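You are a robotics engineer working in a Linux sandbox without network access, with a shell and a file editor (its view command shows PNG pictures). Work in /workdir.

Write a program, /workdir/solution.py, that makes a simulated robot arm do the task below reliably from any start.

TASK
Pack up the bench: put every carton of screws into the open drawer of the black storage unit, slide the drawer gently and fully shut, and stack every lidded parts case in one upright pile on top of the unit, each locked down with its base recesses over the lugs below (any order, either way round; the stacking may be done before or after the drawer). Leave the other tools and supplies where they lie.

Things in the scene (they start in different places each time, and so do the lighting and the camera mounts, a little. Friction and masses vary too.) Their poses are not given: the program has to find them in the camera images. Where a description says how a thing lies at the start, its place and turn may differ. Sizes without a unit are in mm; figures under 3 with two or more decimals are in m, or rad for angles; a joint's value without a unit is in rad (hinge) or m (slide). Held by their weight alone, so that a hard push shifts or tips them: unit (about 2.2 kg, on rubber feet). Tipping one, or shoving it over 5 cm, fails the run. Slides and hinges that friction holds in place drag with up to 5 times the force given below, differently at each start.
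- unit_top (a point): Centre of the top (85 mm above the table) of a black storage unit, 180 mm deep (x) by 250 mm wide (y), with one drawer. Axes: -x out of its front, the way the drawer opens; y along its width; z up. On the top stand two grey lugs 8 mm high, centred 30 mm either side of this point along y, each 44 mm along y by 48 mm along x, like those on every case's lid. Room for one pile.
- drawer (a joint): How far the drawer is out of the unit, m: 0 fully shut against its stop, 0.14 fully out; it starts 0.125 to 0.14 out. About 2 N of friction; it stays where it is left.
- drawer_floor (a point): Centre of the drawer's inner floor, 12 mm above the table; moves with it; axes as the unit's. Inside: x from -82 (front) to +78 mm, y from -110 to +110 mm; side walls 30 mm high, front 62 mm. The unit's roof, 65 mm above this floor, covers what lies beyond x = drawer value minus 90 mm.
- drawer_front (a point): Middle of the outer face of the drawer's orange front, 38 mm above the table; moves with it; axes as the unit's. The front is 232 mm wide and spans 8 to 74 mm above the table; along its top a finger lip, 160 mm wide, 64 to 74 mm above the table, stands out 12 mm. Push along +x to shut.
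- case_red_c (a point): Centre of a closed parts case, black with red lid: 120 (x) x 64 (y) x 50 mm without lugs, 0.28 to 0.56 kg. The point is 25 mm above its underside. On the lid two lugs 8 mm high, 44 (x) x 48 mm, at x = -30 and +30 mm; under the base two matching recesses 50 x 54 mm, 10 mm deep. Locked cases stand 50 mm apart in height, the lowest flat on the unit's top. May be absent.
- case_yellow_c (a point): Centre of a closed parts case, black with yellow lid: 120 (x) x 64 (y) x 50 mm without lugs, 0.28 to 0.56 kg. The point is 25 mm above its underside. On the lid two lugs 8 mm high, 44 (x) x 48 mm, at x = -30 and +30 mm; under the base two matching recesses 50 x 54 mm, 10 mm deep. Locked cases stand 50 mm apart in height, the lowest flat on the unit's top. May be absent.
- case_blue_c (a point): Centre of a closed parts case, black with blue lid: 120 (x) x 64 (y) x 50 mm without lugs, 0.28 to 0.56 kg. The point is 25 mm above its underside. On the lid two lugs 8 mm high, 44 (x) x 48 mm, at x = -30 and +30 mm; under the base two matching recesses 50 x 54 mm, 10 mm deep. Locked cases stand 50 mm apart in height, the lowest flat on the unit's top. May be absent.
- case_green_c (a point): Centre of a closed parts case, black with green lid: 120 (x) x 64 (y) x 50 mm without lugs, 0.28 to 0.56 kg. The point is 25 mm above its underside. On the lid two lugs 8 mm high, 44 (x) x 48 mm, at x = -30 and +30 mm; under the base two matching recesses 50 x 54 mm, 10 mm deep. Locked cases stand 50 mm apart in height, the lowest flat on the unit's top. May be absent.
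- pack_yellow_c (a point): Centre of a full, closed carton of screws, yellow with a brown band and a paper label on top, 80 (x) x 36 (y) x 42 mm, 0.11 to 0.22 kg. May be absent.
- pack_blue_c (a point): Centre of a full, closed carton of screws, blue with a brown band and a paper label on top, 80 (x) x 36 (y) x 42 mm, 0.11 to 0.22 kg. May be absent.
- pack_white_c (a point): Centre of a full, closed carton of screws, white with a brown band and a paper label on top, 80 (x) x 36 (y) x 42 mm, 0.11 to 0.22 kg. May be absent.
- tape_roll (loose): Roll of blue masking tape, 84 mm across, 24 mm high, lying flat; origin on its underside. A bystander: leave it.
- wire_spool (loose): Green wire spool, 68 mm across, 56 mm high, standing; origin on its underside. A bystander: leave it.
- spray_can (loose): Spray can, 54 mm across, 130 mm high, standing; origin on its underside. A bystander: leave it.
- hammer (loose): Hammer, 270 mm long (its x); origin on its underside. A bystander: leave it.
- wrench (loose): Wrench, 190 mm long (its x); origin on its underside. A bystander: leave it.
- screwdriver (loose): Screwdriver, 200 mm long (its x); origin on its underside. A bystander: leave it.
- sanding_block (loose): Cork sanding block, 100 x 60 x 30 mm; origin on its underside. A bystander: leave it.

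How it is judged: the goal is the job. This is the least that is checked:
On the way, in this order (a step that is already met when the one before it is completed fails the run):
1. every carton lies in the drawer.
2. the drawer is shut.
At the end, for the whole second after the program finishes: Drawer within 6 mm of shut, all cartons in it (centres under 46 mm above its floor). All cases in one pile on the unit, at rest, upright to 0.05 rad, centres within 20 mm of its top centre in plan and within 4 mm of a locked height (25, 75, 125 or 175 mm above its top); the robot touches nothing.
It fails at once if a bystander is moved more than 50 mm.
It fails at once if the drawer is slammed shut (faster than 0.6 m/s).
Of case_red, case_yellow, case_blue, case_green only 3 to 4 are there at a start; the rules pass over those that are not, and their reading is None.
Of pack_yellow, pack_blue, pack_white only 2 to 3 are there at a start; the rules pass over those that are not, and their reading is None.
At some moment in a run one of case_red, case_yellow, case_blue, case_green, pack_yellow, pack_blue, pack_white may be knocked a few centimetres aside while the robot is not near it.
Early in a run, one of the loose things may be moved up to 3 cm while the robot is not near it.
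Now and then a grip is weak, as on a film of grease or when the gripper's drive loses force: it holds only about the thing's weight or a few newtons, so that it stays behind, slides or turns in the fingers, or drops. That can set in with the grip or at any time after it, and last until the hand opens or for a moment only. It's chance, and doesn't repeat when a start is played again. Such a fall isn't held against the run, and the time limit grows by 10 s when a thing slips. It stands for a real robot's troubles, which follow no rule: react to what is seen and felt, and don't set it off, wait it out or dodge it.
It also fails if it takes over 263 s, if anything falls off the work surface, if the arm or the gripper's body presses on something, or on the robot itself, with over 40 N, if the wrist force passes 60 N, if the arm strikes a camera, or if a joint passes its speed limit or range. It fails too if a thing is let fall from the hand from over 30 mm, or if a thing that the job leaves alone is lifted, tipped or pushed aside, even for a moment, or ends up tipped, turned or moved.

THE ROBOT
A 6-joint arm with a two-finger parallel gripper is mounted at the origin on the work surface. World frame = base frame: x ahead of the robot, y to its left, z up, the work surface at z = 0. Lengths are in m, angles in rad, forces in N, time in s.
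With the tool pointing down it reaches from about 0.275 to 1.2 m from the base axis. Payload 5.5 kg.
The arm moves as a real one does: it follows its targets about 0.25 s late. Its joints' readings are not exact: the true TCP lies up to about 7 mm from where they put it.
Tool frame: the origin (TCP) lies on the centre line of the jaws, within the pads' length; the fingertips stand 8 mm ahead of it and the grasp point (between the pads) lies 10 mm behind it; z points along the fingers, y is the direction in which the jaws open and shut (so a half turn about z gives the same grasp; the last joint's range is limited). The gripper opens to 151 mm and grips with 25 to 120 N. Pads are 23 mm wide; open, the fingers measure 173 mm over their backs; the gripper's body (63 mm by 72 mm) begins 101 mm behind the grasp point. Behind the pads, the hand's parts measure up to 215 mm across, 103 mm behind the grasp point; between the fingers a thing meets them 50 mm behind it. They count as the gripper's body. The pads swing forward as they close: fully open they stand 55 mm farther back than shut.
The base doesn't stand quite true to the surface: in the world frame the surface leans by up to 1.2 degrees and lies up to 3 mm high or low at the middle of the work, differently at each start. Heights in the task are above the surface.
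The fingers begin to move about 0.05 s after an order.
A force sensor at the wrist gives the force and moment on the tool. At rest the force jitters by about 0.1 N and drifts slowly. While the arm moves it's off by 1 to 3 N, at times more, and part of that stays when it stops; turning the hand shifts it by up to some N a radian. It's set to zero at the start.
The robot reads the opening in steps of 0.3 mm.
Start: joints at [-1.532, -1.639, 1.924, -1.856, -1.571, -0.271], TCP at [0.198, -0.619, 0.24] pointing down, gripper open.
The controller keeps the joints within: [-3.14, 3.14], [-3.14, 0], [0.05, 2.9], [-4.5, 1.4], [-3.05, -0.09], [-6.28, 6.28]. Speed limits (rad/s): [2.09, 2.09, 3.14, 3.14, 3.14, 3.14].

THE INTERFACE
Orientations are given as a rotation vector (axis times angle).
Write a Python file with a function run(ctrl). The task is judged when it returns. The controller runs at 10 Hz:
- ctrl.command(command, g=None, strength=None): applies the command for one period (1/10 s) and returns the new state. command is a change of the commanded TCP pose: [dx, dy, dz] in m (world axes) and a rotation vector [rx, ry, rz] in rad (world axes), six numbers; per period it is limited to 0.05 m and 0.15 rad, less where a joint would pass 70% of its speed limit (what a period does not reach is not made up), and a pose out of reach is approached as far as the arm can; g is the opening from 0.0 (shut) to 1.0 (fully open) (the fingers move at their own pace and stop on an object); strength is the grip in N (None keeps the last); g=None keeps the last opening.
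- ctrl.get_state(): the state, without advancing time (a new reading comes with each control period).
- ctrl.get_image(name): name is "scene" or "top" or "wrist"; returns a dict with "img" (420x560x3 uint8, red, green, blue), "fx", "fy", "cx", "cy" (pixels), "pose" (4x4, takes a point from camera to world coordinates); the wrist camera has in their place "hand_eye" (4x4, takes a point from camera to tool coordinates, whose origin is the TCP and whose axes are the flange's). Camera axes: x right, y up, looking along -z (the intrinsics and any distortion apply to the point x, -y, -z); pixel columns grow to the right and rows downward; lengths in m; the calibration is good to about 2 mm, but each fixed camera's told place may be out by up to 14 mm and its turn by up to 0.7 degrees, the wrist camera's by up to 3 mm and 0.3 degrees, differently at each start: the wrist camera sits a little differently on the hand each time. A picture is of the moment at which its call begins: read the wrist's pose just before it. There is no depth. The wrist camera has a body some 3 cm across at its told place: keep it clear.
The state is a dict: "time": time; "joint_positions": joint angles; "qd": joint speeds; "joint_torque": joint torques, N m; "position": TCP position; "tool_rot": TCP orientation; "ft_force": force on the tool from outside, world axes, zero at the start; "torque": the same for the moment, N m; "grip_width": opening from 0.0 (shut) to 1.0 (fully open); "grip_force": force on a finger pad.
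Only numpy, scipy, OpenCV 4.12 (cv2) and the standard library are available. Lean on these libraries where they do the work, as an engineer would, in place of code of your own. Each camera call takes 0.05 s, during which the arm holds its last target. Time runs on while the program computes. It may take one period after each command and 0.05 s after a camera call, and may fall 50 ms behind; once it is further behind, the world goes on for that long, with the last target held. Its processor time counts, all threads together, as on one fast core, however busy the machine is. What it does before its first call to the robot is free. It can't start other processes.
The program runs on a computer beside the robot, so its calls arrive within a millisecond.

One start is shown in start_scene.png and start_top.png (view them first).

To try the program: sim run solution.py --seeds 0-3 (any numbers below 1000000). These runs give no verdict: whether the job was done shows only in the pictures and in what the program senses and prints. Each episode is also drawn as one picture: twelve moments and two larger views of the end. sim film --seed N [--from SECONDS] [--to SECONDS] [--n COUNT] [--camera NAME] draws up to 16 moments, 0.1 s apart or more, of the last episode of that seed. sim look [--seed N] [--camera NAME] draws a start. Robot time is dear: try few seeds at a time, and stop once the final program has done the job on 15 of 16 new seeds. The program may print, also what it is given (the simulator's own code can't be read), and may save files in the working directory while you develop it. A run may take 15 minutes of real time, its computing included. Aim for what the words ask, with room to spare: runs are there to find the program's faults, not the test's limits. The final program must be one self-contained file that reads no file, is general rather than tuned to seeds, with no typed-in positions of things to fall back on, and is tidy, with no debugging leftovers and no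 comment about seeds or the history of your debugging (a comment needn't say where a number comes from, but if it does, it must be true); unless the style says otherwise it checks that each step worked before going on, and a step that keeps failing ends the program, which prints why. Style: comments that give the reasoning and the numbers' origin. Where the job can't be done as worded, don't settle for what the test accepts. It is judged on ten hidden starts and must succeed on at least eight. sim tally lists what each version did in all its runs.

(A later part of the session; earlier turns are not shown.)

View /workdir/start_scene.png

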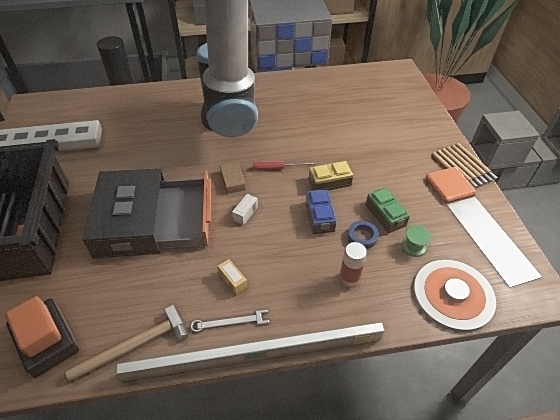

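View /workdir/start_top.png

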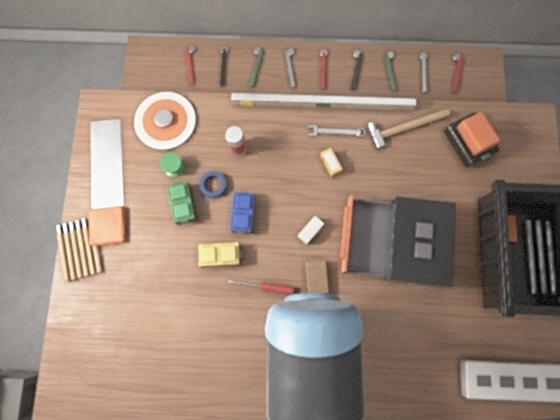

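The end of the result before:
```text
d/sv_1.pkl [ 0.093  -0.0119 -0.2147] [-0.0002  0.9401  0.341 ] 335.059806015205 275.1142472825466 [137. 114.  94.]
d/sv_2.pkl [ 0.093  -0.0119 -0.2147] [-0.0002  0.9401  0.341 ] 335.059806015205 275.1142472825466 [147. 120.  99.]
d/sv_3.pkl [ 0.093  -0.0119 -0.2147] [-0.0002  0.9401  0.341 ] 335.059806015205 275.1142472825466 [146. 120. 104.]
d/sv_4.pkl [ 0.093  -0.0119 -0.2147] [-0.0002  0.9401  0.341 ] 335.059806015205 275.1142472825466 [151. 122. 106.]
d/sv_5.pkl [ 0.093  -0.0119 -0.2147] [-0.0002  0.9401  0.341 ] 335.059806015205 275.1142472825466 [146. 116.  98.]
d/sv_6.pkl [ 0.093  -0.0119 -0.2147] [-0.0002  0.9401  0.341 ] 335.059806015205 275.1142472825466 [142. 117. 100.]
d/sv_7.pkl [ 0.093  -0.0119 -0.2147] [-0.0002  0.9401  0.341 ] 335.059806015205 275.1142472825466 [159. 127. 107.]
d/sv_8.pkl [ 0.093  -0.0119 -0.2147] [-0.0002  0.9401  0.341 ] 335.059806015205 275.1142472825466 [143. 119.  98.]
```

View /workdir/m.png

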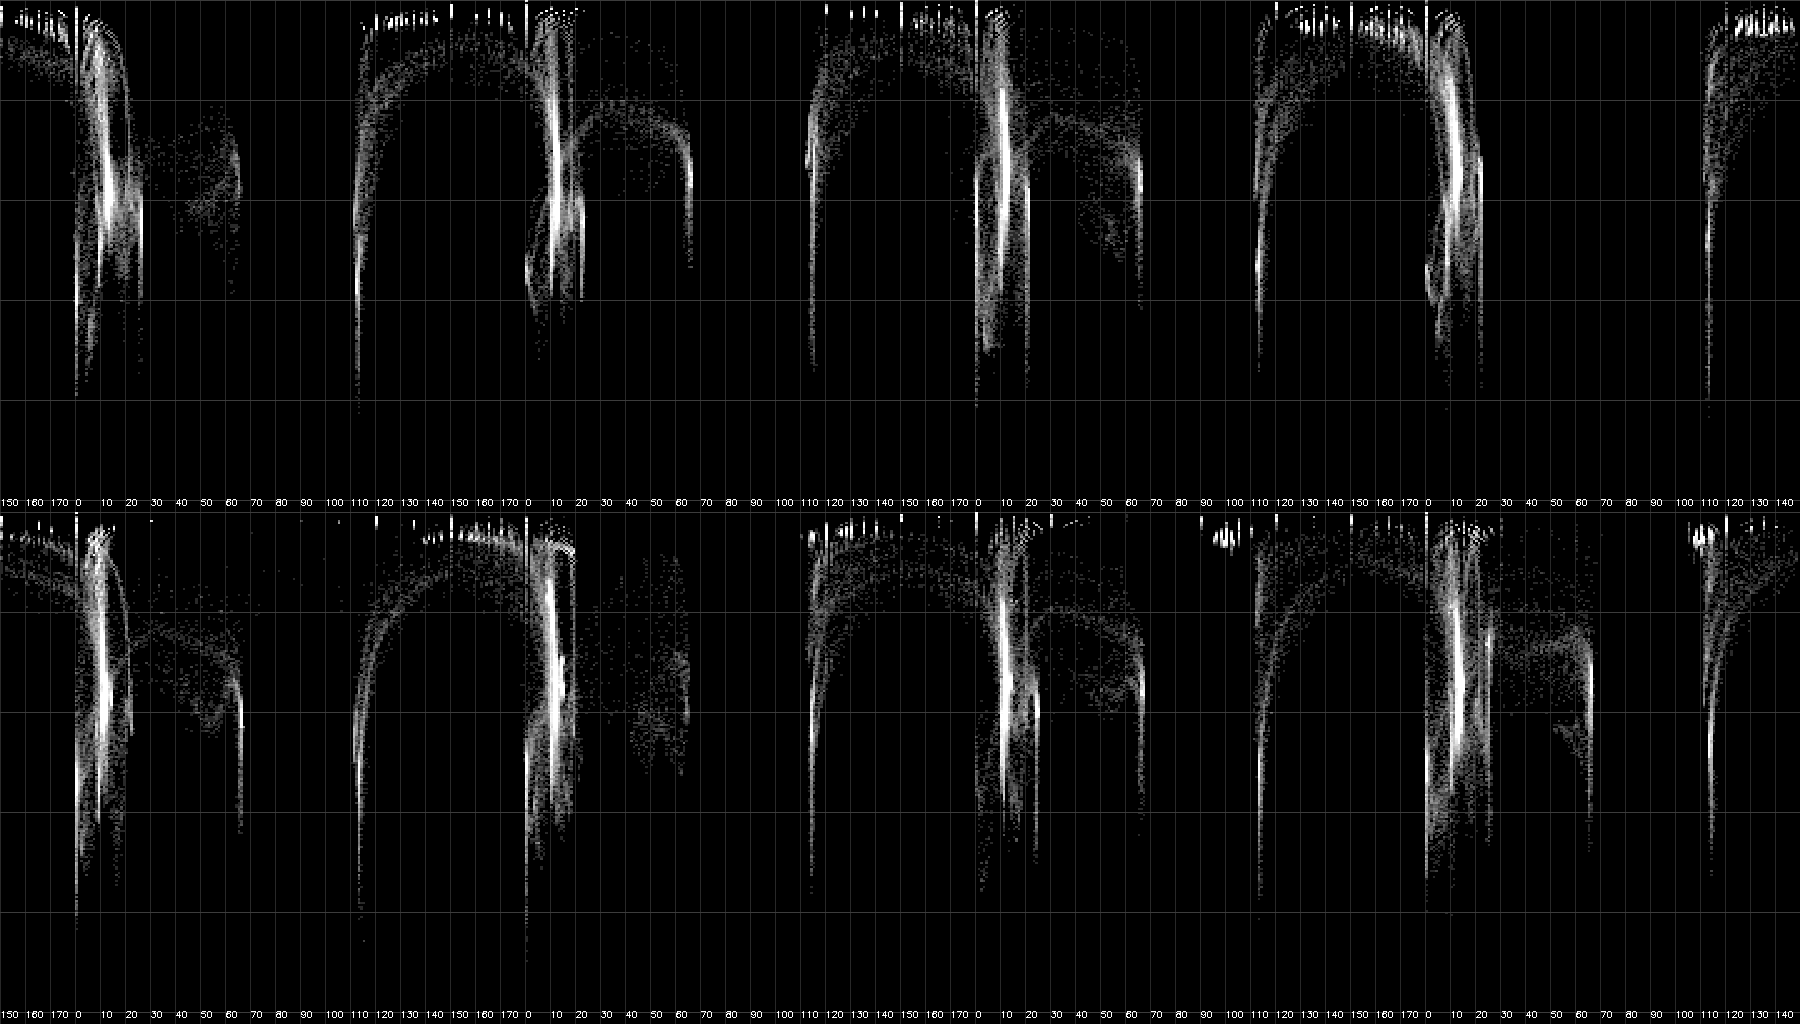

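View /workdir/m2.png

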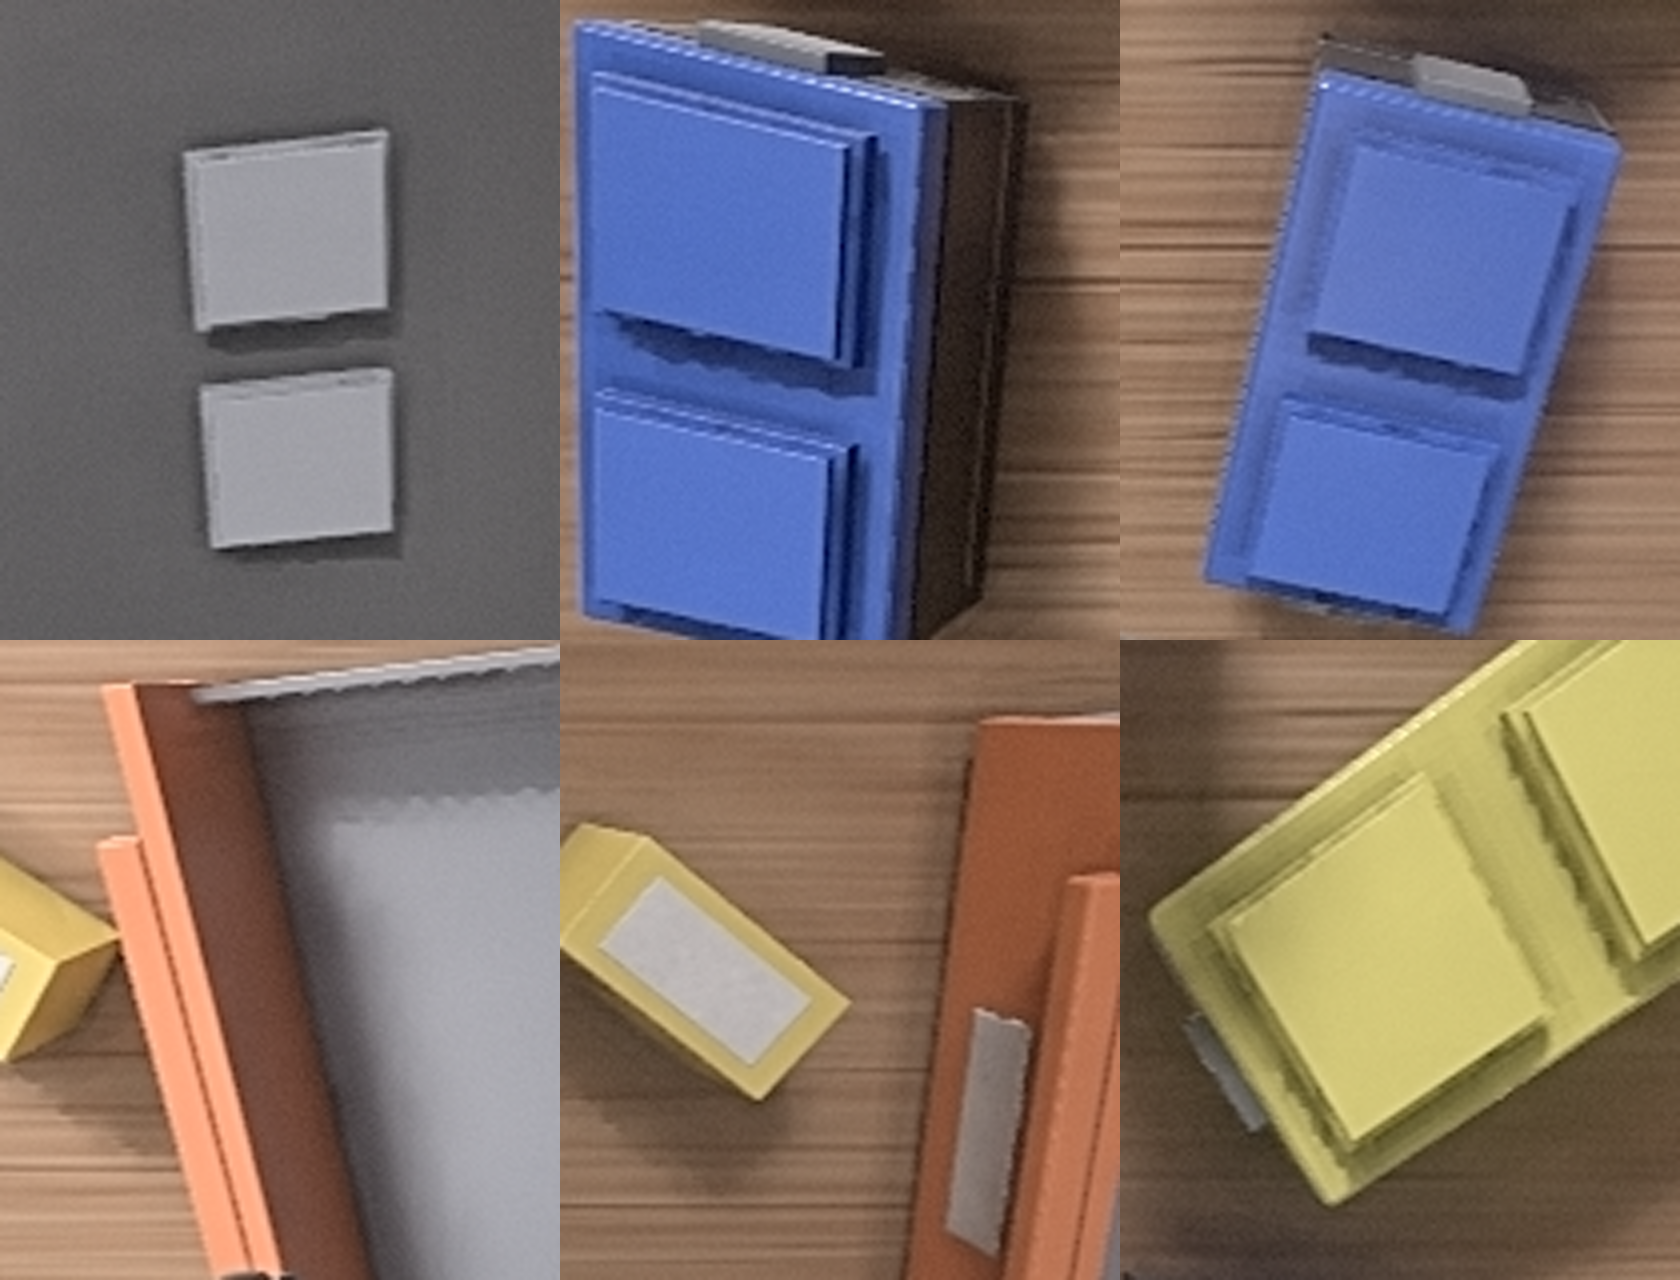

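```bash
cd /workdir; cat > vis.py <<'E'
import functools
import itertools
from dataclasses import dataclass

import cv2
import numpy as np
from scipy.optimize import least_squares
from scipy.spatial.transform import Rotation

cv2.setNumThreads(1)

# ---------------------------------------------------------------- geometry

def pose(xyz=(0, 0, 0), yaw=0.0):
    T = np.eye(4)
    T[:2, :2] = [[np.cos(yaw), -np.sin(yaw)], [np.sin(yaw), np.cos(yaw)]]
    T[:3, 3] = xyz
    return T


def rigid(xyz, rotvec):
    T = pose(xyz)
    T[:3, :3] = Rotation.from_rotvec(rotvec).as_matrix()
    return T


def apply(T, points):
    return np.asarray(points) @ T[:3, :3].T + T[:3, 3]


def yaw_of(T):
    return np.arctan2(T[1, 0], T[0, 0])


def wrap(angle, period=2 * np.pi):
    return (angle + period / 2) % period - period / 2


def box(length, width, z0, z1, x=0.0, y=0.0):
    """The eight corners of a box."""
    return np.array(list(itertools.product((x - length / 2, x + length / 2),
                                           (y - width / 2, y + width / 2), (z0, z1))))


def cylinder(diameter, z0, z1):
    turn = np.linspace(0, 2 * np.pi, 20, endpoint=False)
    return np.array([(diameter / 2 * np.cos(a), diameter / 2 * np.sin(a), z)
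                     for a in turn for z in (z0, z1)])


inv = np.linalg.inv

MAX_OPENING = 0.151
LINK = 0.0793


def tip_ahead(opening):
    return 0.008 - LINK + np.sqrt(LINK ** 2 - (min(opening, MAX_OPENING) / 2) ** 2)


def hand_parts(opening):
    """Convex pieces of the hand, tool frame."""
    tip, half = tip_ahead(opening), opening / 2
    parts = [box(0.063, 0.072, -0.150, -0.111)]
    for side in (-1, 1):
        pad = box(0.023, 0.011, tip - 0.036, tip, y=side * (half + 0.0055))
        knuckle = box(0.044, 0.030, tip - 0.070, tip - 0.048, y=side * (half + 0.017))
        root = box(0.044, 0.026, -0.150, -0.120, y=side * 0.026)
        parts += [pad, np.vstack([pad[::2], knuckle]), np.vstack([knuckle, root])]
    return parts

# ---------------------------------------------------------------- vision

EDGE_WEIGHTS = {"red": (1, -1, 0), "yellow": (0, 1, -1), "green": (-1, 1, 0), "blue": (-.8, 0, .8),
                "white": (-.3, 0, 1), "grey": (-1, 0, 1), "light": (.33, .33, .33),
                "orange": (1, -1, 0)}


class View:
    def __init__(self, shot, camera, hand=()):
        self.img = shot["img"]
        self.K = np.array([[shot["fx"], 0, shot["cx"]], [0, shot["fy"], shot["cy"]], [0, 0, 1]])
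        self.place(camera)
        hidden = np.zeros(self.img.shape[:2], np.uint8)
        for part in hand:
            cv2.fillConvexPoly(hidden, cv2.convexHull(self.project(part).astype(np.int32)), 1)
        self.clear = 1 - cv2.dilate(hidden, np.ones((15, 15), np.uint8))
        self.hsv = cv2.split(cv2.cvtColor(
            cv2.GaussianBlur(self.img.astype(np.float32), (0, 0), 0.7), cv2.COLOR_RGB2HSV))
        self.masks = {}

    def place(self, camera):
        self.camera = camera
        self.P = self.K @ np.diag([1, -1, -1]) @ inv(camera)[:3]

    def project(self, points):
        q = points @ self.P[:, :3].T + self.P[:, 3]
        return q[:, :2] / q[:, 2:]

    def mask(self, colour):
        if colour not in self.masks:
            self.masks[colour] = self.classify(colour).astype(np.uint8)
        return self.masks[colour]

    def classify(self, colour):
        h, s, v = self.hsv
        if colour == "red":
            return ((h < 8) | (h > 345)) & (s > 0.25) & (v > 50)
        if colour == "yellow":
            return (h > 32) & (h < 70) & (s > 0.27) & (v > 60)
        if colour == "green":
            return (h > 100) & (h < 160) & (s > 0.16) & (v > 40)
        if colour == "blue":
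            return (h > 205) & (h < 250) & (s > 0.2) & (v > 45)
        if colour == "orange":
            return (h > 8) & (h < 28) & (s > 0.42) & (v > 185)
        if colour == "white":
            return (s < 0.19) & (v > 115)
        if colour == "grey":
            return s < 0.17
        if colour == "light":
            return (s < 0.17) & (v > 1.15 * cv2.medianBlur(v.astype(np.uint8), 5))
        filled = self.mask(colour.removesuffix("+label")).copy()
        own = filled.copy()
        outlines, _ = cv2.findContours(cv2.morphologyEx(own, cv2.MORPH_CLOSE, np.ones((3, 3))),
                                       cv2.RETR_EXTERNAL, cv2.CHAIN_APPROX_SIMPLE)
        for outline in outlines:
            cv2.fillConvexPoly(filled, cv2.convexHull(outline), 1)
        return own | (filled & (s < 0.3) & (v > 115) & ((h < 5) | (h > 30) | (s < 0.19)))

    def plan(self, layer, z, corner, shape, cell):
        grid = np.array([[cell, 0, corner[0]], [0, cell, corner[1]], [0, 0, z], [0, 0, 1]])
        return cv2.warpPerspective(layer.astype(np.float32), self.P @ grid, shape,
                                   flags=cv2.INTER_LINEAR | cv2.WARP_INVERSE_MAP)

    def sample(self, layer, pixels):
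        return cv2.remap(layer, pixels.astype(np.float32), None, cv2.INTER_LINEAR)


def outline(view, corners, T, spacing):
    """Points (thing's frame), pixels and outward normals along a convex part's silhouette."""
    px = view.project(apply(T, corners))
    hull = cv2.convexHull(px.astype(np.float32), returnPoints=False).ravel()
    points, normals = [], []
    for i, j in zip(hull, np.roll(hull, -1)):
        side = px[j] - px[i]
        length = np.hypot(*side)
        n = int(min(length, 600) / spacing)
        if n:
            share = (np.arange(n)[:, None] + 0.5) / n
            points.append(corners[i] + share * (corners[j] - corners[i]))
            normals.append(np.tile([side[1] / length, -side[0] / length], (n, 1)))
    points = np.vstack(points)
    return points, view.project(apply(T, points)), np.vstack(normals)


def find_edges(view, corners, colour, T, reach):
    points, px, normals = outline(view, corners, T, 3)
    steps = np.arange(-reach - 1, reach + 1.01, 0.5)
    lines = px[:, None] + steps[:, None] * normals[:, None]
    seen = view.sample(view.clear, lines).all(axis=1)
    profile = view.sample(view.img, lines) @ EDGE_WEIGHTS[colour]
    fall = profile[:, :-3] - profile[:, 3:]
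    peak = fall[:, 1:-1].argmax(axis=1) + 1
    a, b, c = (fall[np.arange(len(peak)), peak + k] for k in (-1, 0, 1))
    found = seen & (b > 10) & (b >= a) & (b >= c)
    offset = steps[peak] + 0.75 + 0.25 * (a - c) / np.minimum(a - 2 * b + c, -1e-6)
    edges = px + offset[:, None] * normals
    return points[found], edges[found], normals[found], seen.sum(), len(seen)


@dataclass
class Fit:
    T: np.ndarray
    support: float
    visible: float
    error: float


def fit(views, parts, T, sigma, reaches=(6, 3, 2)):
    sigma = np.asarray(sigma, float)
    free = sigma > 0

    def moved(x):
        d = np.zeros(6)
        d[free] = x * sigma[free]
        return T @ rigid(d[:3], d[3:])

    def misses(x):
        M = moved(x)
        return np.concatenate([((v.project(apply(M, p)) - e) * n).sum(axis=1)
                               for v, (p, e, n, _, _) in edges] + [x])

    x = np.zeros(free.sum())
    for reach in reaches:
        edges = [(v, find_edges(v, corners, colour, moved(x), reach))
                 for v in views for corners, colour in parts]
        x = least_squares(misses, x, loss="cauchy", f_scale=reach / 4, max_nfev=8, xtol=1e-4, ftol=1e-3).x
    miss = np.abs(misses(x)[:-len(x)])
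    seen, total = (sum(e[k] for _, e in edges) for k in (3, 4))
    return Fit(moved(x), (miss < 1).sum() / max(seen, 1), seen / total, np.median(miss) if len(miss) else 9)


CELL = 0.003


@functools.cache
def templates(patches, turns):
    """patches: (x, y, length, width, weight)"""
    half = int(max(np.hypot(abs(x) + l / 2, abs(y) + w / 2) for x, y, l, w, _ in patches) / CELL) + 1
    gx, gy = np.meshgrid(*[np.arange(-half, half + 1) * CELL] * 2)
    out = []
    for a in turns:
        u, v = gx * np.cos(a) + gy * np.sin(a), gy * np.cos(a) - gx * np.sin(a)
        t = np.zeros(gx.shape, np.float32)
        for x, y, l, w, weight in patches:
            inside = np.clip((l / 2 - abs(u - x)) / CELL + 0.5, 0, 1) * np.clip((w / 2 - abs(v - y)) / CELL + 0.5, 0, 1)
            t += weight * inside / inside.sum()
        out.append(t)
    return out


def blob(length, width, rim=0.009):
    """Mean inside a rectangle less the mean in a rim round it"""
    inner, outer = length * width, (length + 2 * rim) * (width + 2 * rim)
    k = outer / (outer - inner)
    return (0, 0, length, width, 1 + k * inner / outer), (0, 0, length + 2 * rim, width + 2 * rim, -k)


def candidates(view, layers, z, area, turns, least, count=3):
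    (x0, y0), (x1, y1) = area
    shape = int((x1 - x0) / CELL), int((y1 - y0) / CELL)
    score = np.zeros((len(turns), shape[1], shape[0]), np.float32)
    for layer, patches in layers:
        plan = view.plan(layer * view.clear, z, (x0, y0), shape, CELL)
        for k, template in enumerate(templates(patches, turns)):
            score[k] += cv2.filter2D(plan, -1, template, borderType=cv2.BORDER_CONSTANT)
    best = score.max(axis=0)
    for _ in range(count):
        _, value, _, (i, j) = cv2.minMaxLoc(best)
        if value < least:
            return
        yield pose((x0 + i * CELL, y0 + j * CELL, z), turns[score[:, j, i].argmax()]), value
        cv2.circle(best, (i, j), 12, -1, -1)

HALF_TURN = tuple(np.radians(np.arange(0, 180, 10)))
AREA = ((0.25, -0.6), (0.95, 0.7))
def purity(view, corners, mask, T):
    inside = np.zeros(mask.shape, np.uint8)
    cv2.fillConvexPoly(inside, cv2.convexHull(view.project(apply(T, corners)).round().astype(np.int32)), 1)
    inside = cv2.erode(inside, np.ones((3, 3))) & view.clear
    return (inside & mask).sum() / max(inside.sum(), 1)
E
cat > t1.py <<'E'
from vis import *
import pickle,glob,time
def mk(s,im):
    tool=rigid(s['position'],s['tool_rot'])
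    return View(im,tool@im['hand_eye'],[apply(tool,p) for p in hand_parts(s['grip_width']*.151)])
def draw(o,v,parts,T,col=(0,255,0),k=1):
    for c,_ in parts:
        cv2.polylines(o,[((cv2.convexHull(v.project(apply(T,c)).astype(np.float32))+.5)*k*16-8).astype(np.int32)],True,col,1,cv2.LINE_AA,4)
if __name__=='__main__':
  O=[]
  for f in sorted(glob.glob('d/sv*')):
    D=pickle.load(open(f,'rb'));V=[mk(s,im) for n,s,im in D[2:]]
    t=time.time();print(f)
    o=[v.img[...,::-1].copy() for v in V]
    for kind,cols,L,W,H,t0 in (('case',('red','yellow','green','blue'),.12,.064,.05,.007),('pack',('yellow','blue','white'),.08,.036,.042,.042)):
      for c in cols:
        line=''
        for i,v in enumerate(V):
          m=v.mask(c+'+label' if kind=='pack' and c!='white' else c)
          parts=[(box(L,W,-t0,0),c)]
          for T,val in candidates(v,[(m,blob(L,W))],H,AREA,HALF_TURN,.35):
            r=fit([v],parts,T,(.03,.03,.008,0,0,.5))
            pu=purity(v,parts[0][0],m,r.T)
            if r.support>.55 and r.visible>.6:
              line+=' |%d %3.0f %4.0f %2.0f t%.2f s%.2f p%.2f'%(i,*r.T[:3,3]*1e3,val,r.support,pu)
              draw(o[i],v,parts,r.T)
        print(kind,c,line)
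    print(time.time()-t)
    for a,v in zip(o,V): a[v.clear==0]//=2
    O.append(np.hstack(o[1:4]))
  cv2.imwrite('m.png',np.vstack(O[:3]))
E
python3 t1.py
```

View /workdir/m.png

```text
d/sv_1.pkl
case red  |1 341  298 46 t0.65 s0.95 p1.00 |4 343  294 53 t0.69 s0.92 p1.00
case yellow  |1 664  225 46 t0.55 s0.96 p1.00 |2 663  224 51 t0.56 s0.91 p1.00 |3 663  224 49 t0.50 s0.79 p1.00
case green 
case blue  |1 516  283 45 t0.77 s0.93 p1.00 |3 516  280 52 t0.82 s1.00 p1.00 |3 487  287 52 t0.42 s0.70 p1.00 |4 517  280 57 t0.87 s0.99 p1.00
pack yellow  |0 612  -34 34 t0.56 s0.78 p0.98 |1 615  -40 48 t0.71 s0.94 p1.00 |4 615  -41 40 t0.53 s0.62 p0.95
pack blue  |1 426  128 41 t0.79 s0.70 p0.88 |4 427  125 44 t0.83 s0.91 p0.81
pack white  |0 615   88 41 t0.74 s0.92 p0.77 |1 624  108 -57 t0.84 s0.83 p1.00 |1 423  133 31 t0.70 s0.67 p0.55 |2 614   86 41 t0.70 s0.93 p1.00 |3 615   85 41 t0.64 s1.00 p0.94 |4 616   85 40 t0.68 s0.96 p0.92 |4 424  121 33 t0.67 s0.89 p0.57
3.22757625579834
d/sv_2.pkl
case red 
case yellow  |0 548   87 47 t0.64 s0.89 p1.00 |1 548   86 48 t0.71 s1.00 p1.00 |2 547   87 49 t0.59 s0.98 p1.00 |3 545   85 47 t0.66 s0.90 p1.00 |4 547   85 49 t0.71 s0.92 p1.00
case green  |1 428  213 46 t0.88 s1.00 p0.99 |4 428  211 50 t0.85 s0.97 p1.00
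case blue  |1 562  332 51 t0.88 s0.97 p0.98 |1 573  363 50 t0.50 s0.75 p0.93 |2 556  338 42 t0.60 s0.98 p1.00 |3 558  331 51 t0.84 s1.00 p1.00 |4 561  330 59 t0.88 s0.98 p1.00
pack yellow  |1 639  -13 46 t0.90 s0.90 p1.00
pack blue 
pack white  |0 446   19 41 t0.77 s0.74 p0.66 |1 446   18 44 t0.85 s0.84 p0.84 |4 444   19 42 t0.75 s0.69 p0.96
3.246671438217163
d/sv_3.pkl
case red  |1 511  312 46 t0.79 s0.93 p1.00 |3 509  310 48 t0.75 s0.98 p1.00 |3 484  329 49 t0.39 s0.62 p0.96 |4 511  309 51 t0.85 s0.99 p1.00
case yellow  |1 604  206 50 t0.73 s0.99 p1.00 |2 602  206 50 t0.67 s0.98 p1.00 |2 583  234 49 t0.39 s0.57 p0.86 |3 603  206 53 t0.66 s0.94 p1.00 |4 603  204 52 t0.72 s0.99 p1.00
case green  |1 465  183 50 t0.82 s0.94 p1.00 |4 464  183 47 t0.86 s1.00 p1.00
case blue  |0 687   64 49 t0.85 s0.97 p0.99 |1 687   60 54 t0.83 s1.00 p1.00 |2 687   61 55 t0.86 s1.00 p1.00 |3 686   61 53 t0.75 s0.97 p1.00 |4 666   74 49 t0.55 s0.57 p0.77
pack yellow 
pack blue  |0 533  123 42 t0.74 s0.90 p0.82 |1 533  120 46 t0.80 s0.76 p0.89 |2 532  122 42 t0.71 s0.73 p0.88 |3 532  119 41 t0.75 s0.90 p0.99 |4 533  119 41 t0.71 s0.88 p0.98
pack white  |0 504  -50 43 t0.85 s0.93 p0.66 |0 524  147 11 t0.70 s0.72 p0.43 |1 504  -50 43 t0.86 s0.68 p0.97 |3 506  -48 32 t0.75 s0.67 p0.94 |3 499  -55 33 t0.70 s0.95 p1.00 |3 505   96 -28 t0.56 s0.82 p0.54 |4 503  -52 37 t0.58 s1.00 p0.97 |4 533  118 36 t0.55 s0.94 p0.49
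3.266448497772217
d/sv_4.pkl
case red  |3 498  508 44 t0.80 s1.00 p1.00 |3 499  537 44 t0.40 s0.61 p0.94 |4 503  507 51 t0.84 s1.00 p1.00
case yellow  |1 599  276 50 t0.71 s0.95 p1.00 |2 599  276 51 t0.69 s0.92 p1.00 |3 600  276 52 t0.58 s0.99 p1.00 |4 600  276 52 t0.71 s0.92 p1.00
case green 
case blue  |1 388  419 35 t0.73 s1.00 p1.00 |4 393  407 47 t0.83 s0.94 p1.00
pack yellow  |1 588   70 24 t0.83 s0.81 p1.00
pack blue  |0 535  166 40 t0.74 s0.73 p0.73 |1 534  170 26 t0.85 s0.65 p0.81 |2 519  172  2 t0.83 s0.85 p0.78 |3 536  161 43 t0.73 s0.75 p0.80 |4 538  162 45 t0.78 s0.92 p0.93
pack white  |0 471   50 27 t0.86 s0.74 p0.65 |0 522  199  0 t0.73 s0.73 p0.42 |1 479   39 42 t0.84 s0.82 p0.87 |2 516  173  3 t0.66 s0.76 p0.65 |3 490  132 -45 t0.59 s0.76 p0.62 |4 477   34 19 t0.77 s0.80 p0.95 |4 470   -2 18 t0.56 s0.58 p0.76
3.227351427078247
d/sv_5.pkl
case red  |1 555  318 52 t0.72 s0.94 p1.00 |3 553  319 52 t0.80 s0.91 p1.00 |3 517  307 55 t0.48 s0.58 p0.77 |4 554  319 56 t0.84 s1.00 p1.00
case yellow 
case green  |1 407  391 30 t0.81 s0.83 p1.00 |1 428  416 23 t0.43 s0.63 p0.82 |4 412  372 50 t0.91 s1.00 p0.99
case blue  |0 598  115 47 t0.70 s0.67 p0.85 |1 606  130 52 t0.85 s0.99 p1.00 |2 605  132 49 t0.84 s0.96 p1.00 |3 604  132 49 t0.84 s0.94 p1.00 |4 605  130 48 t0.85 s1.00 p1.00
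pack yellow  |0 586  -13 40 t0.67 s0.82 p0.91 |0 586  -13 40 t0.38 s0.77 p0.91 |1 586  -14 47 t0.76 s1.00 p1.00 |2 587  -12 46 t0.56 s0.89 p0.99 |3 581  -18 33 t0.49 s0.86 p1.00 |4 584  -18 35 t0.52 s0.91 p1.00
pack blue  |1 321  432 58 t0.56 s0.58 p0.71
pack white  |0 476  169 37 t0.67 s0.93 p0.83 |1 475  170 30 t0.68 s0.79 p0.95 |3 475  165 42 t0.69 s0.86 p0.93 |4 477  165 46 t0.77 s1.00 p1.00
3.304872751235962
d/sv_6.pkl
case red  |0 462   76 58 t0.63 s0.59 p0.77 |1 451   82 56 t0.76 s1.00 p1.00 |4 451   84 57 t0.71 s1.00 p1.00
case yellow  |4 460  485 59 t0.66 s1.00 p1.00
case green 
case blue  |1 500  326 56 t0.80 s0.95 p0.99 |1 521  359 50 t0.43 s0.61 p0.74 |3 497  325 53 t0.74 s1.00 p1.00 |4 501  325 61 t0.86 s1.00 p1.00
pack yellow  |1 609  132 14 t0.78 s0.56 p0.99 |4 610  116 41 t0.61 s0.74 p0.99
pack blue  |4 430  -44 47 t0.80 s0.91 p0.67
pack white  |0 571    8 44 t0.85 s0.92 p0.84 |1 572    6 47 t0.87 s1.00 p1.00 |2 567    6 39 t0.84 s0.84 p0.77 |2 664 -107  5 t0.62 s0.56 p0.69 |3 570    3 43 t0.75 s0.82 p0.68 |4 572    1 40 t0.76 s0.88 p0.86 |4 424  -59 27 t0.60 s0.80 p0.40
3.2659549713134766
d/sv_7.pkl
case red 
case yellow  |1 479  241 54 t0.69 s0.94 p1.00 |4 479  241 54 t0.65 s1.00 p1.00
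case green  |4 338  283 49 t0.88 s1.00 p0.99
case blue  |0 547  121 49 t0.74 s0.91 p1.00 |0 530  140 47 t0.51 s0.64 p0.86 |1 550  116 56 t0.79 s0.99 p1.00 |1 531  135 56 t0.48 s0.55 p0.81 |2 548  117 53 t0.75 s1.00 p1.00 |2 524  142 51 t0.43 s0.58 p0.93 |3 551  119 58 t0.70 s0.98 p1.00 |4 550  117 55 t0.77 s0.99 p1.00 |4 533  134 51 t0.45 s0.58 p0.83
pack yellow 
pack blue 
pack white  |0 595  -74 43 t0.86 s0.80 p0.74 |1 597  -75 49 t0.86 s1.00 p1.00 |2 596  -75 43 t0.73 s1.00 p0.99 |2 882  226 97 t0.56 s0.65 p0.51 |3 595  -78 41 t0.58 s0.98 p0.92 |4 597  -76 43 t0.65 s0.92 p0.93
3.251835823059082
d/sv_8.pkl
case red  |1 383  190 47 t0.75 s1.00 p1.00 |4 381  187 43 t0.67 s0.90 p1.00
case yellow  |1 540  367 64 t0.48 s0.80 p0.58 |2 562  385 63 t0.52 s0.55 p0.77 |3 534  378 50 t0.59 s0.98 p1.00 |4 535  377 52 t0.62 s1.00 p1.00
case green  |1 663  256 45 t0.88 s0.95 p0.99 |2 661  256 48 t0.89 s1.00 p0.99 |3 659  254 49 t0.91 s0.97 p0.99 |4 661  254 53 t0.87 s0.97 p1.00
case blue  |1 559  180 51 t0.87 s0.99 p1.00 |2 555  182 45 t0.83 s0.97 p1.00 |2 549  219 36 t0.44 s0.62 p0.81 |3 555  180 48 t0.83 s0.96 p1.00 |4 558  181 54 t0.87 s0.97 p1.00
pack yellow  |1 642  -60 46 t0.72 s1.00 p1.00 |2 638  -59 41 t0.58 s0.66 p1.00
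pack blue  |1 651  131 -1 t0.88 s0.94 p0.99 |2 642  118 31 t0.86 s0.75 p0.85 |3 644  114 42 t0.78 s0.64 p0.77 |4 647  114 44 t0.80 s1.00 p0.96
pack white  |0 504   21 41 t0.88 s0.90 p0.62 |0 646  133 20 t0.79 s0.83 p0.71 |1 503   20 41 t0.86 s0.86 p0.92 |1 651  133 -8 t0.59 s0.90 p0.60 |2 605  135 -72 t0.69 s0.89 p0.75 |3 600   54 -115 t0.58 s0.79 p0.62 |4 502   17 41 t0.58 s1.00 p0.96 |4 649  109 31 t0.53 s0.89 p0.51
3.3451693058013916
```

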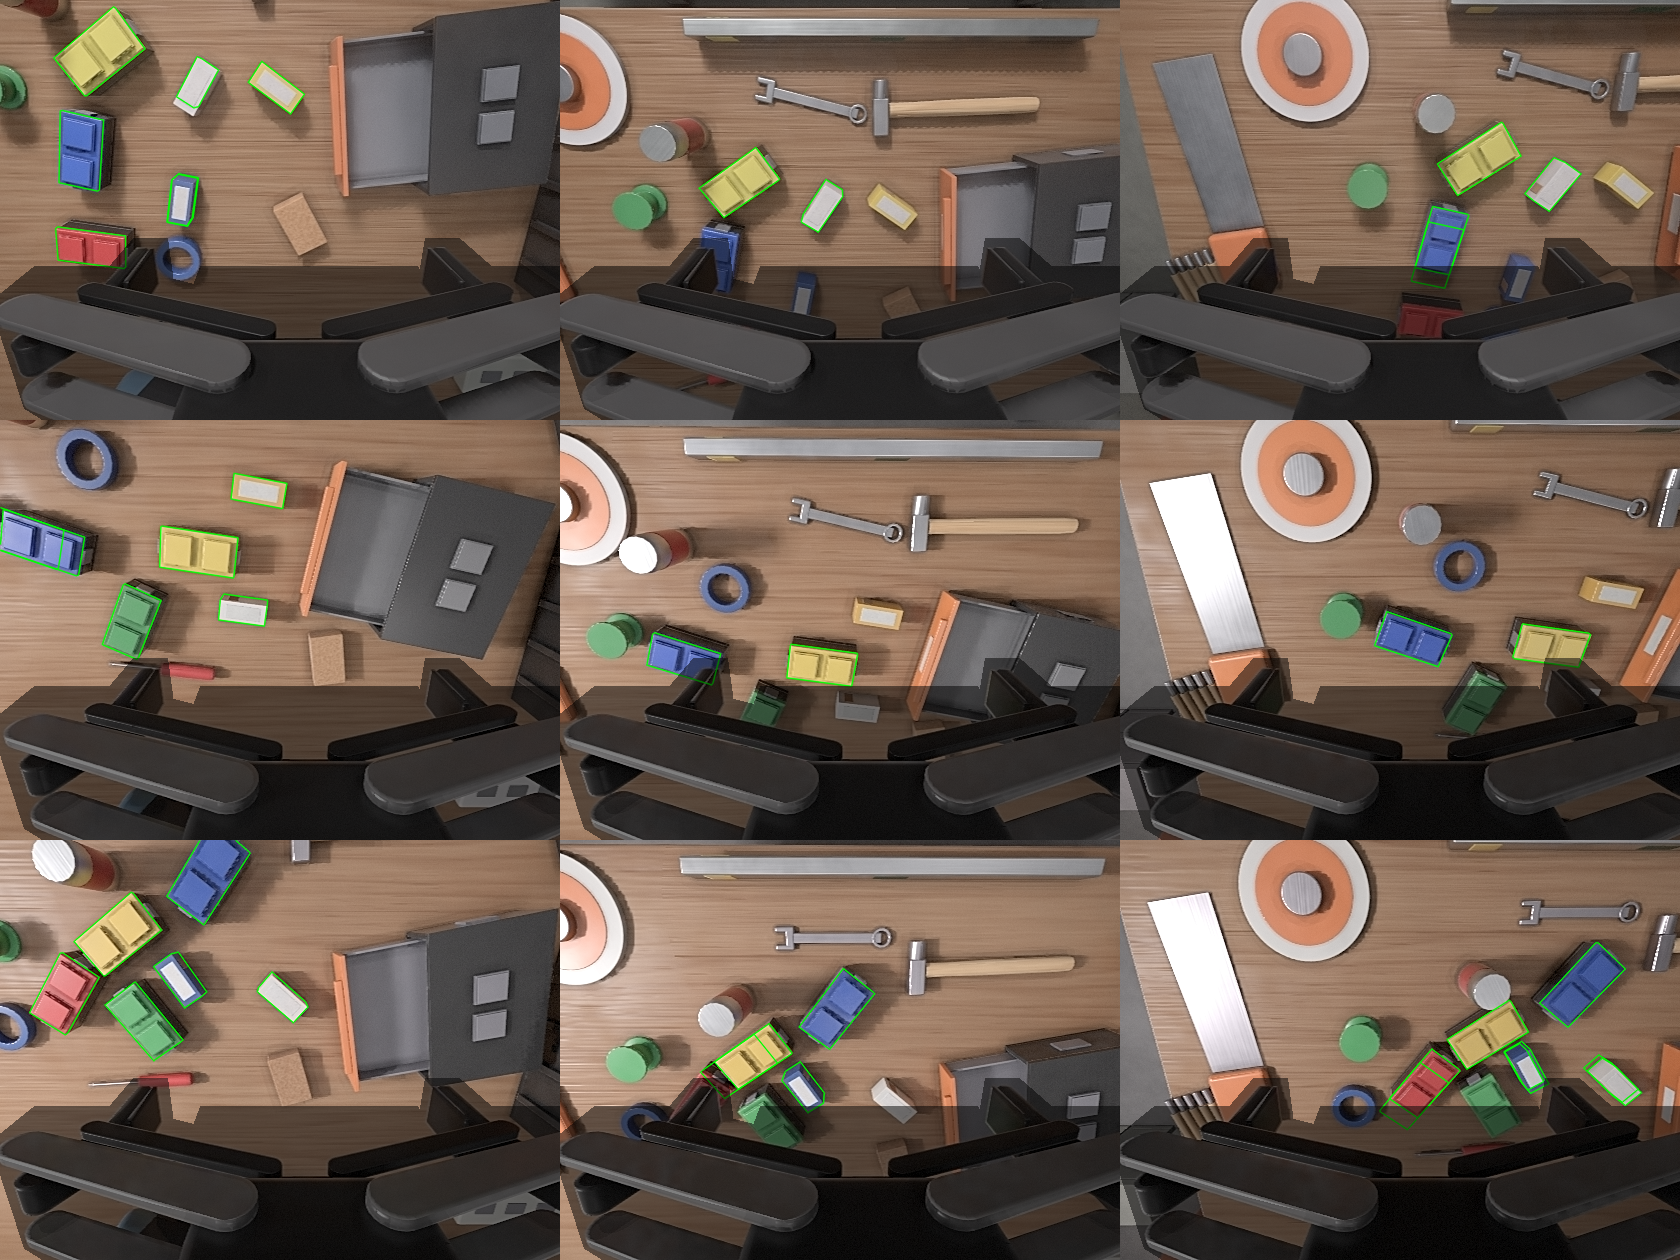

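```bash
cd /workdir; cat > t2.py <<'E'
from t1 import *
np.set_printoptions(precision=3,suppress=True,linewidth=200)
OB=[]
for f in sorted(glob.glob('d/sv*')):
    D=pickle.load(open(f,'rb'));V=[mk(s,im) for n,s,im in D[2:]]
    # colours
    v=V[1];h,s,val=v.hsv; w=(h>10)&(h<35)&(s>.2)&(v.clear>0)
    print(f,'wood',np.percentile(h[w],[5,50,95]),np.percentile(s[w],[5,50,95]),np.percentile(val[w],[5,50,95]))
    yp={'1':(615,-40),'2':(639,-13),'4':(592,66),'5':(586,-14),'6':(610,116),'7':(465,20),'8':(642,-60)}.get(f[5])
    if yp:
      for v in V:
        u=v.project(np.array([[yp[0]/1e3,yp[1]/1e3,.03]]))[0].astype(int)
        if 30<u[0]<530 and 30<u[1]<250:
          sl=np.s_[u[1]-25:u[1]+25,u[0]-25:u[0]+25];h,s,val=[a[sl] for a in v.hsv]; m=(h>29)&(s>.25)
          print('   yellow',m.sum(),np.percentile(h[m],[20,50,80]),np.percentile(s[m],[20,50,80]),np.percentile(val[m],[20,50,80]))
    for c in ('red','yellow','green','blue'):
        parts=[(box(.12,.064,-.007,0),c)];L=[]
        for v in V:
          for T,val in candidates(v,[(v.mask(c),blob(.12,.064))],.05,AREA,HALF_TURN,.45,1):
            r=fit([v],parts,T,(.03,.03,.008,0,0,.5))
            if r.support>.88 and r.visible>.85: L.append((v,r.T))
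        if len(L)>1:
            T0=L[0][1];E=[]
            for v,T in L:
                if abs(wrap(yaw_of(T)-yaw_of(T0)))>1.5: T=T@pose(yaw=np.pi)
                p,e,n,_,_=find_edges(v,parts[0][0],c,T,2);E.append((v,p,e,n))
            OB.append((T0,E,f))
from scipy.sparse import lil_matrix
def res(x,use):
    g=x[:6]*use;out=[]
    for k,(T0,E,f) in enumerate(OB):
        T=T0@rigid(x[6+4*k:9+4*k]/1e3,[0,0,x[9+4*k]/100])
        for v,p,e,n in E:
            q=p*[1+g[0]/120,1+g[1]/64,1+g[2]/7];u=v.project(apply(T,q));c=v.K[:2,2];d=(u-c)/335
            u=c+(u-c)*(1+g[3]/100*(d**2).sum(1)[:,None]+g[4]/100)
            out.append(((u-e)*n).sum(1)+g[5])
    return np.concatenate(out)
for use in ([1,1,1,0,0,0],[1,1,1,1,0,0],[1,1,1,1,1,0]):
    r=least_squares(res,np.zeros(6+4*len(OB)),args=(np.array(use),),loss='soft_l1',f_scale=.5,max_nfev=12)
    print(use,r.x[:6],r.cost,np.median(abs(r.fun)))
print([(f[5],round(T[2,3]*1e3+r.x[8+4*k],1)) for k,(T,E,f) in enumerate(OB)])
E
python3 t2.py
```

```text
d/sv_1.pkl wood [20.734 25.463 26.454] [0.312 0.356 0.417] [ 78.136 152.522 172.3  ]
   yellow 1135 [33.972 40.64  43.285] [0.363 0.414 0.472] [169.28  212.236 237.122]
   yellow 948 [34.766 41.293 42.985] [0.335 0.386 0.429] [151.122 206.034 214.988]
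   yellow 994 [33.706 40.138 42.554] [0.361 0.419 0.453] [133.037 184.302 197.852]
   yellow 1111 [34.256 41.499 43.36 ] [0.37  0.441 0.487] [124.855 176.465 186.434]
   yellow 1364 [35.04  41.73  43.699] [0.388 0.443 0.491] [106.972 181.294 195.843]
d/sv_2.pkl wood [21.298 24.884 25.867] [0.277 0.361 0.444] [ 76.367 159.633 188.733]
   yellow 669 [31.103 33.746 35.052] [0.322 0.384 0.482] [172.743 230.113 239.019]
   yellow 777 [32.549 35.365 36.063] [0.367 0.407 0.446] [172.659 204.967 212.434]
   yellow 787 [31.021 33.742 35.243] [0.356 0.415 0.527] [135.315 200.824 211.731]
   yellow 797 [32.469 35.063 36.213] [0.373 0.443 0.535] [139.713 173.904 184.418]
   yellow 959 [32.382 35.666 36.511] [0.417 0.468 0.509] [136.834 171.985 182.482]
d/sv_3.pkl wood [20.327 24.325 25.388] [0.243 0.343 0.435] [ 78.334 162.101 197.36 ]
d/sv_4.pkl wood [19.732 24.182 25.785] [0.254 0.324 0.418] [ 82.388 166.966 194.148]
   yellow 809 [30.802 33.303 37.005] [0.305 0.401 0.564] [153.533 202.12  243.745]
   yellow 790 [32.531 36.396 37.64 ] [0.345 0.391 0.433] [154.281 200.907 209.844]
   yellow 770 [31.663 34.896 36.718] [0.338 0.386 0.432] [146.72  192.347 201.262]
   yellow 1131 [32.707 36.735 37.783] [0.402 0.451 0.509] [135.054 165.529 174.417]
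   yellow 1039 [34.016 36.606 37.699] [0.375 0.444 0.468] [149.032 173.553 182.758]
d/sv_5.pkl wood [19.514 22.38  23.443] [0.274 0.353 0.45 ] [ 76.027 156.493 182.007]
   yellow 858 [33.491 40.873 42.944] [0.335 0.382 0.495] [147.189 223.897 236.774]
   yellow 842 [35.739 41.896 43.311] [0.347 0.394 0.45 ] [148.64  209.518 216.94 ]
   yellow 1038 [34.622 40.62  43.24 ] [0.375 0.438 0.507] [138.738 187.642 202.439]
   yellow 1144 [35.983 41.838 43.824] [0.401 0.476 0.522] [143.158 172.812 183.193]
   yellow 898 [36.111 41.946 44.017] [0.354 0.413 0.501] [143.649 183.945 193.701]
d/sv_6.pkl wood [20.047 23.339 24.775] [0.254 0.355 0.445] [ 74.725 158.792 203.427]
   yellow 1130 [31.993 34.557 38.571] [0.334 0.526 0.575] [136.929 158.921 243.754]
   yellow 909 [32.828 36.662 38.035] [0.351 0.415 0.53 ] [130.347 210.946 221.269]
   yellow 858 [31.736 35.189 37.51 ] [0.344 0.409 0.562] [112.438 195.339 220.243]
   yellow 895 [32.077 35.561 37.655] [0.362 0.409 0.555] [130.905 192.611 204.333]
   yellow 1182 [33.956 37.552 38.297] [0.38  0.448 0.489] [165.207 194.419 204.264]
d/sv_7.pkl wood [21.38  23.539 24.732] [0.246 0.343 0.423] [ 90.467 168.124 196.964]
   yellow 966 [31.884 34.269 38.213] [0.343 0.513 0.59 ] [135.074 157.726 224.245]
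   yellow 761 [32.001 36.752 39.785] [0.35  0.405 0.541] [132.78  197.844 209.525]
   yellow 1043 [34.184 38.736 40.188] [0.372 0.446 0.505] [142.889 170.225 182.01 ]
d/sv_8.pkl wood [23.541 26.375 27.375] [0.27  0.36  0.444] [ 73.123 154.657 191.887]
   yellow 1065 [32.725 37.738 41.862] [0.338 0.401 0.55 ] [129.404 181.355 233.318]
   yellow 990 [34.471 40.939 42.838] [0.352 0.402 0.452] [145.723 205.799 216.571]
   yellow 949 [32.907 38.735 41.604] [0.328 0.413 0.477] [139.62  196.012 219.769]
   yellow 1238 [34.744 41.259 42.58 ] [0.399 0.455 0.53 ] [112.691 163.355 171.201]
   yellow 1498 [37.633 41.93  43.06 ] [0.415 0.478 0.515] [149.167 175.046 181.903]
[1, 1, 1, 0, 0, 0] [  0.622   0.449  -2.465 -30.25  116.478  42.505] 335.5322590385704 0.31724506215265763
[1, 1, 1, 1, 0, 0] [  0.635   0.458  -2.528   0.079 -10.017 186.845] 335.4006341309356 0.31877203866157905
[1, 1, 1, 1, 1, 0] [ 0.579  0.396 -2.355 -0.001 -0.849 32.054] 334.3177208410384 0.3191622589739951
[('1', np.float64(52.5)), ('1', np.float64(55.4)), ('2', np.float64(52.4)), ('2', np.float64(54.3)), ('2', np.float64(57.0)), ('3', np.float64(54.5)), ('3', np.float64(56.4)), ('3', np.float64(52.2)), ('3', np.float64(57.0)), ('4', np.float64(53.2)), ('5', np.float64(54.8)), ('5', np.float64(53.4)), ('6', np.float64(58.5)), ('6', np.float64(60.4)), ('7', np.float64(58.0)), ('7', np.float64(57.1)), ('8', np.float64(55.8)), ('8', np.float64(54.5)), ('8', np.float64(55.7))]
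```

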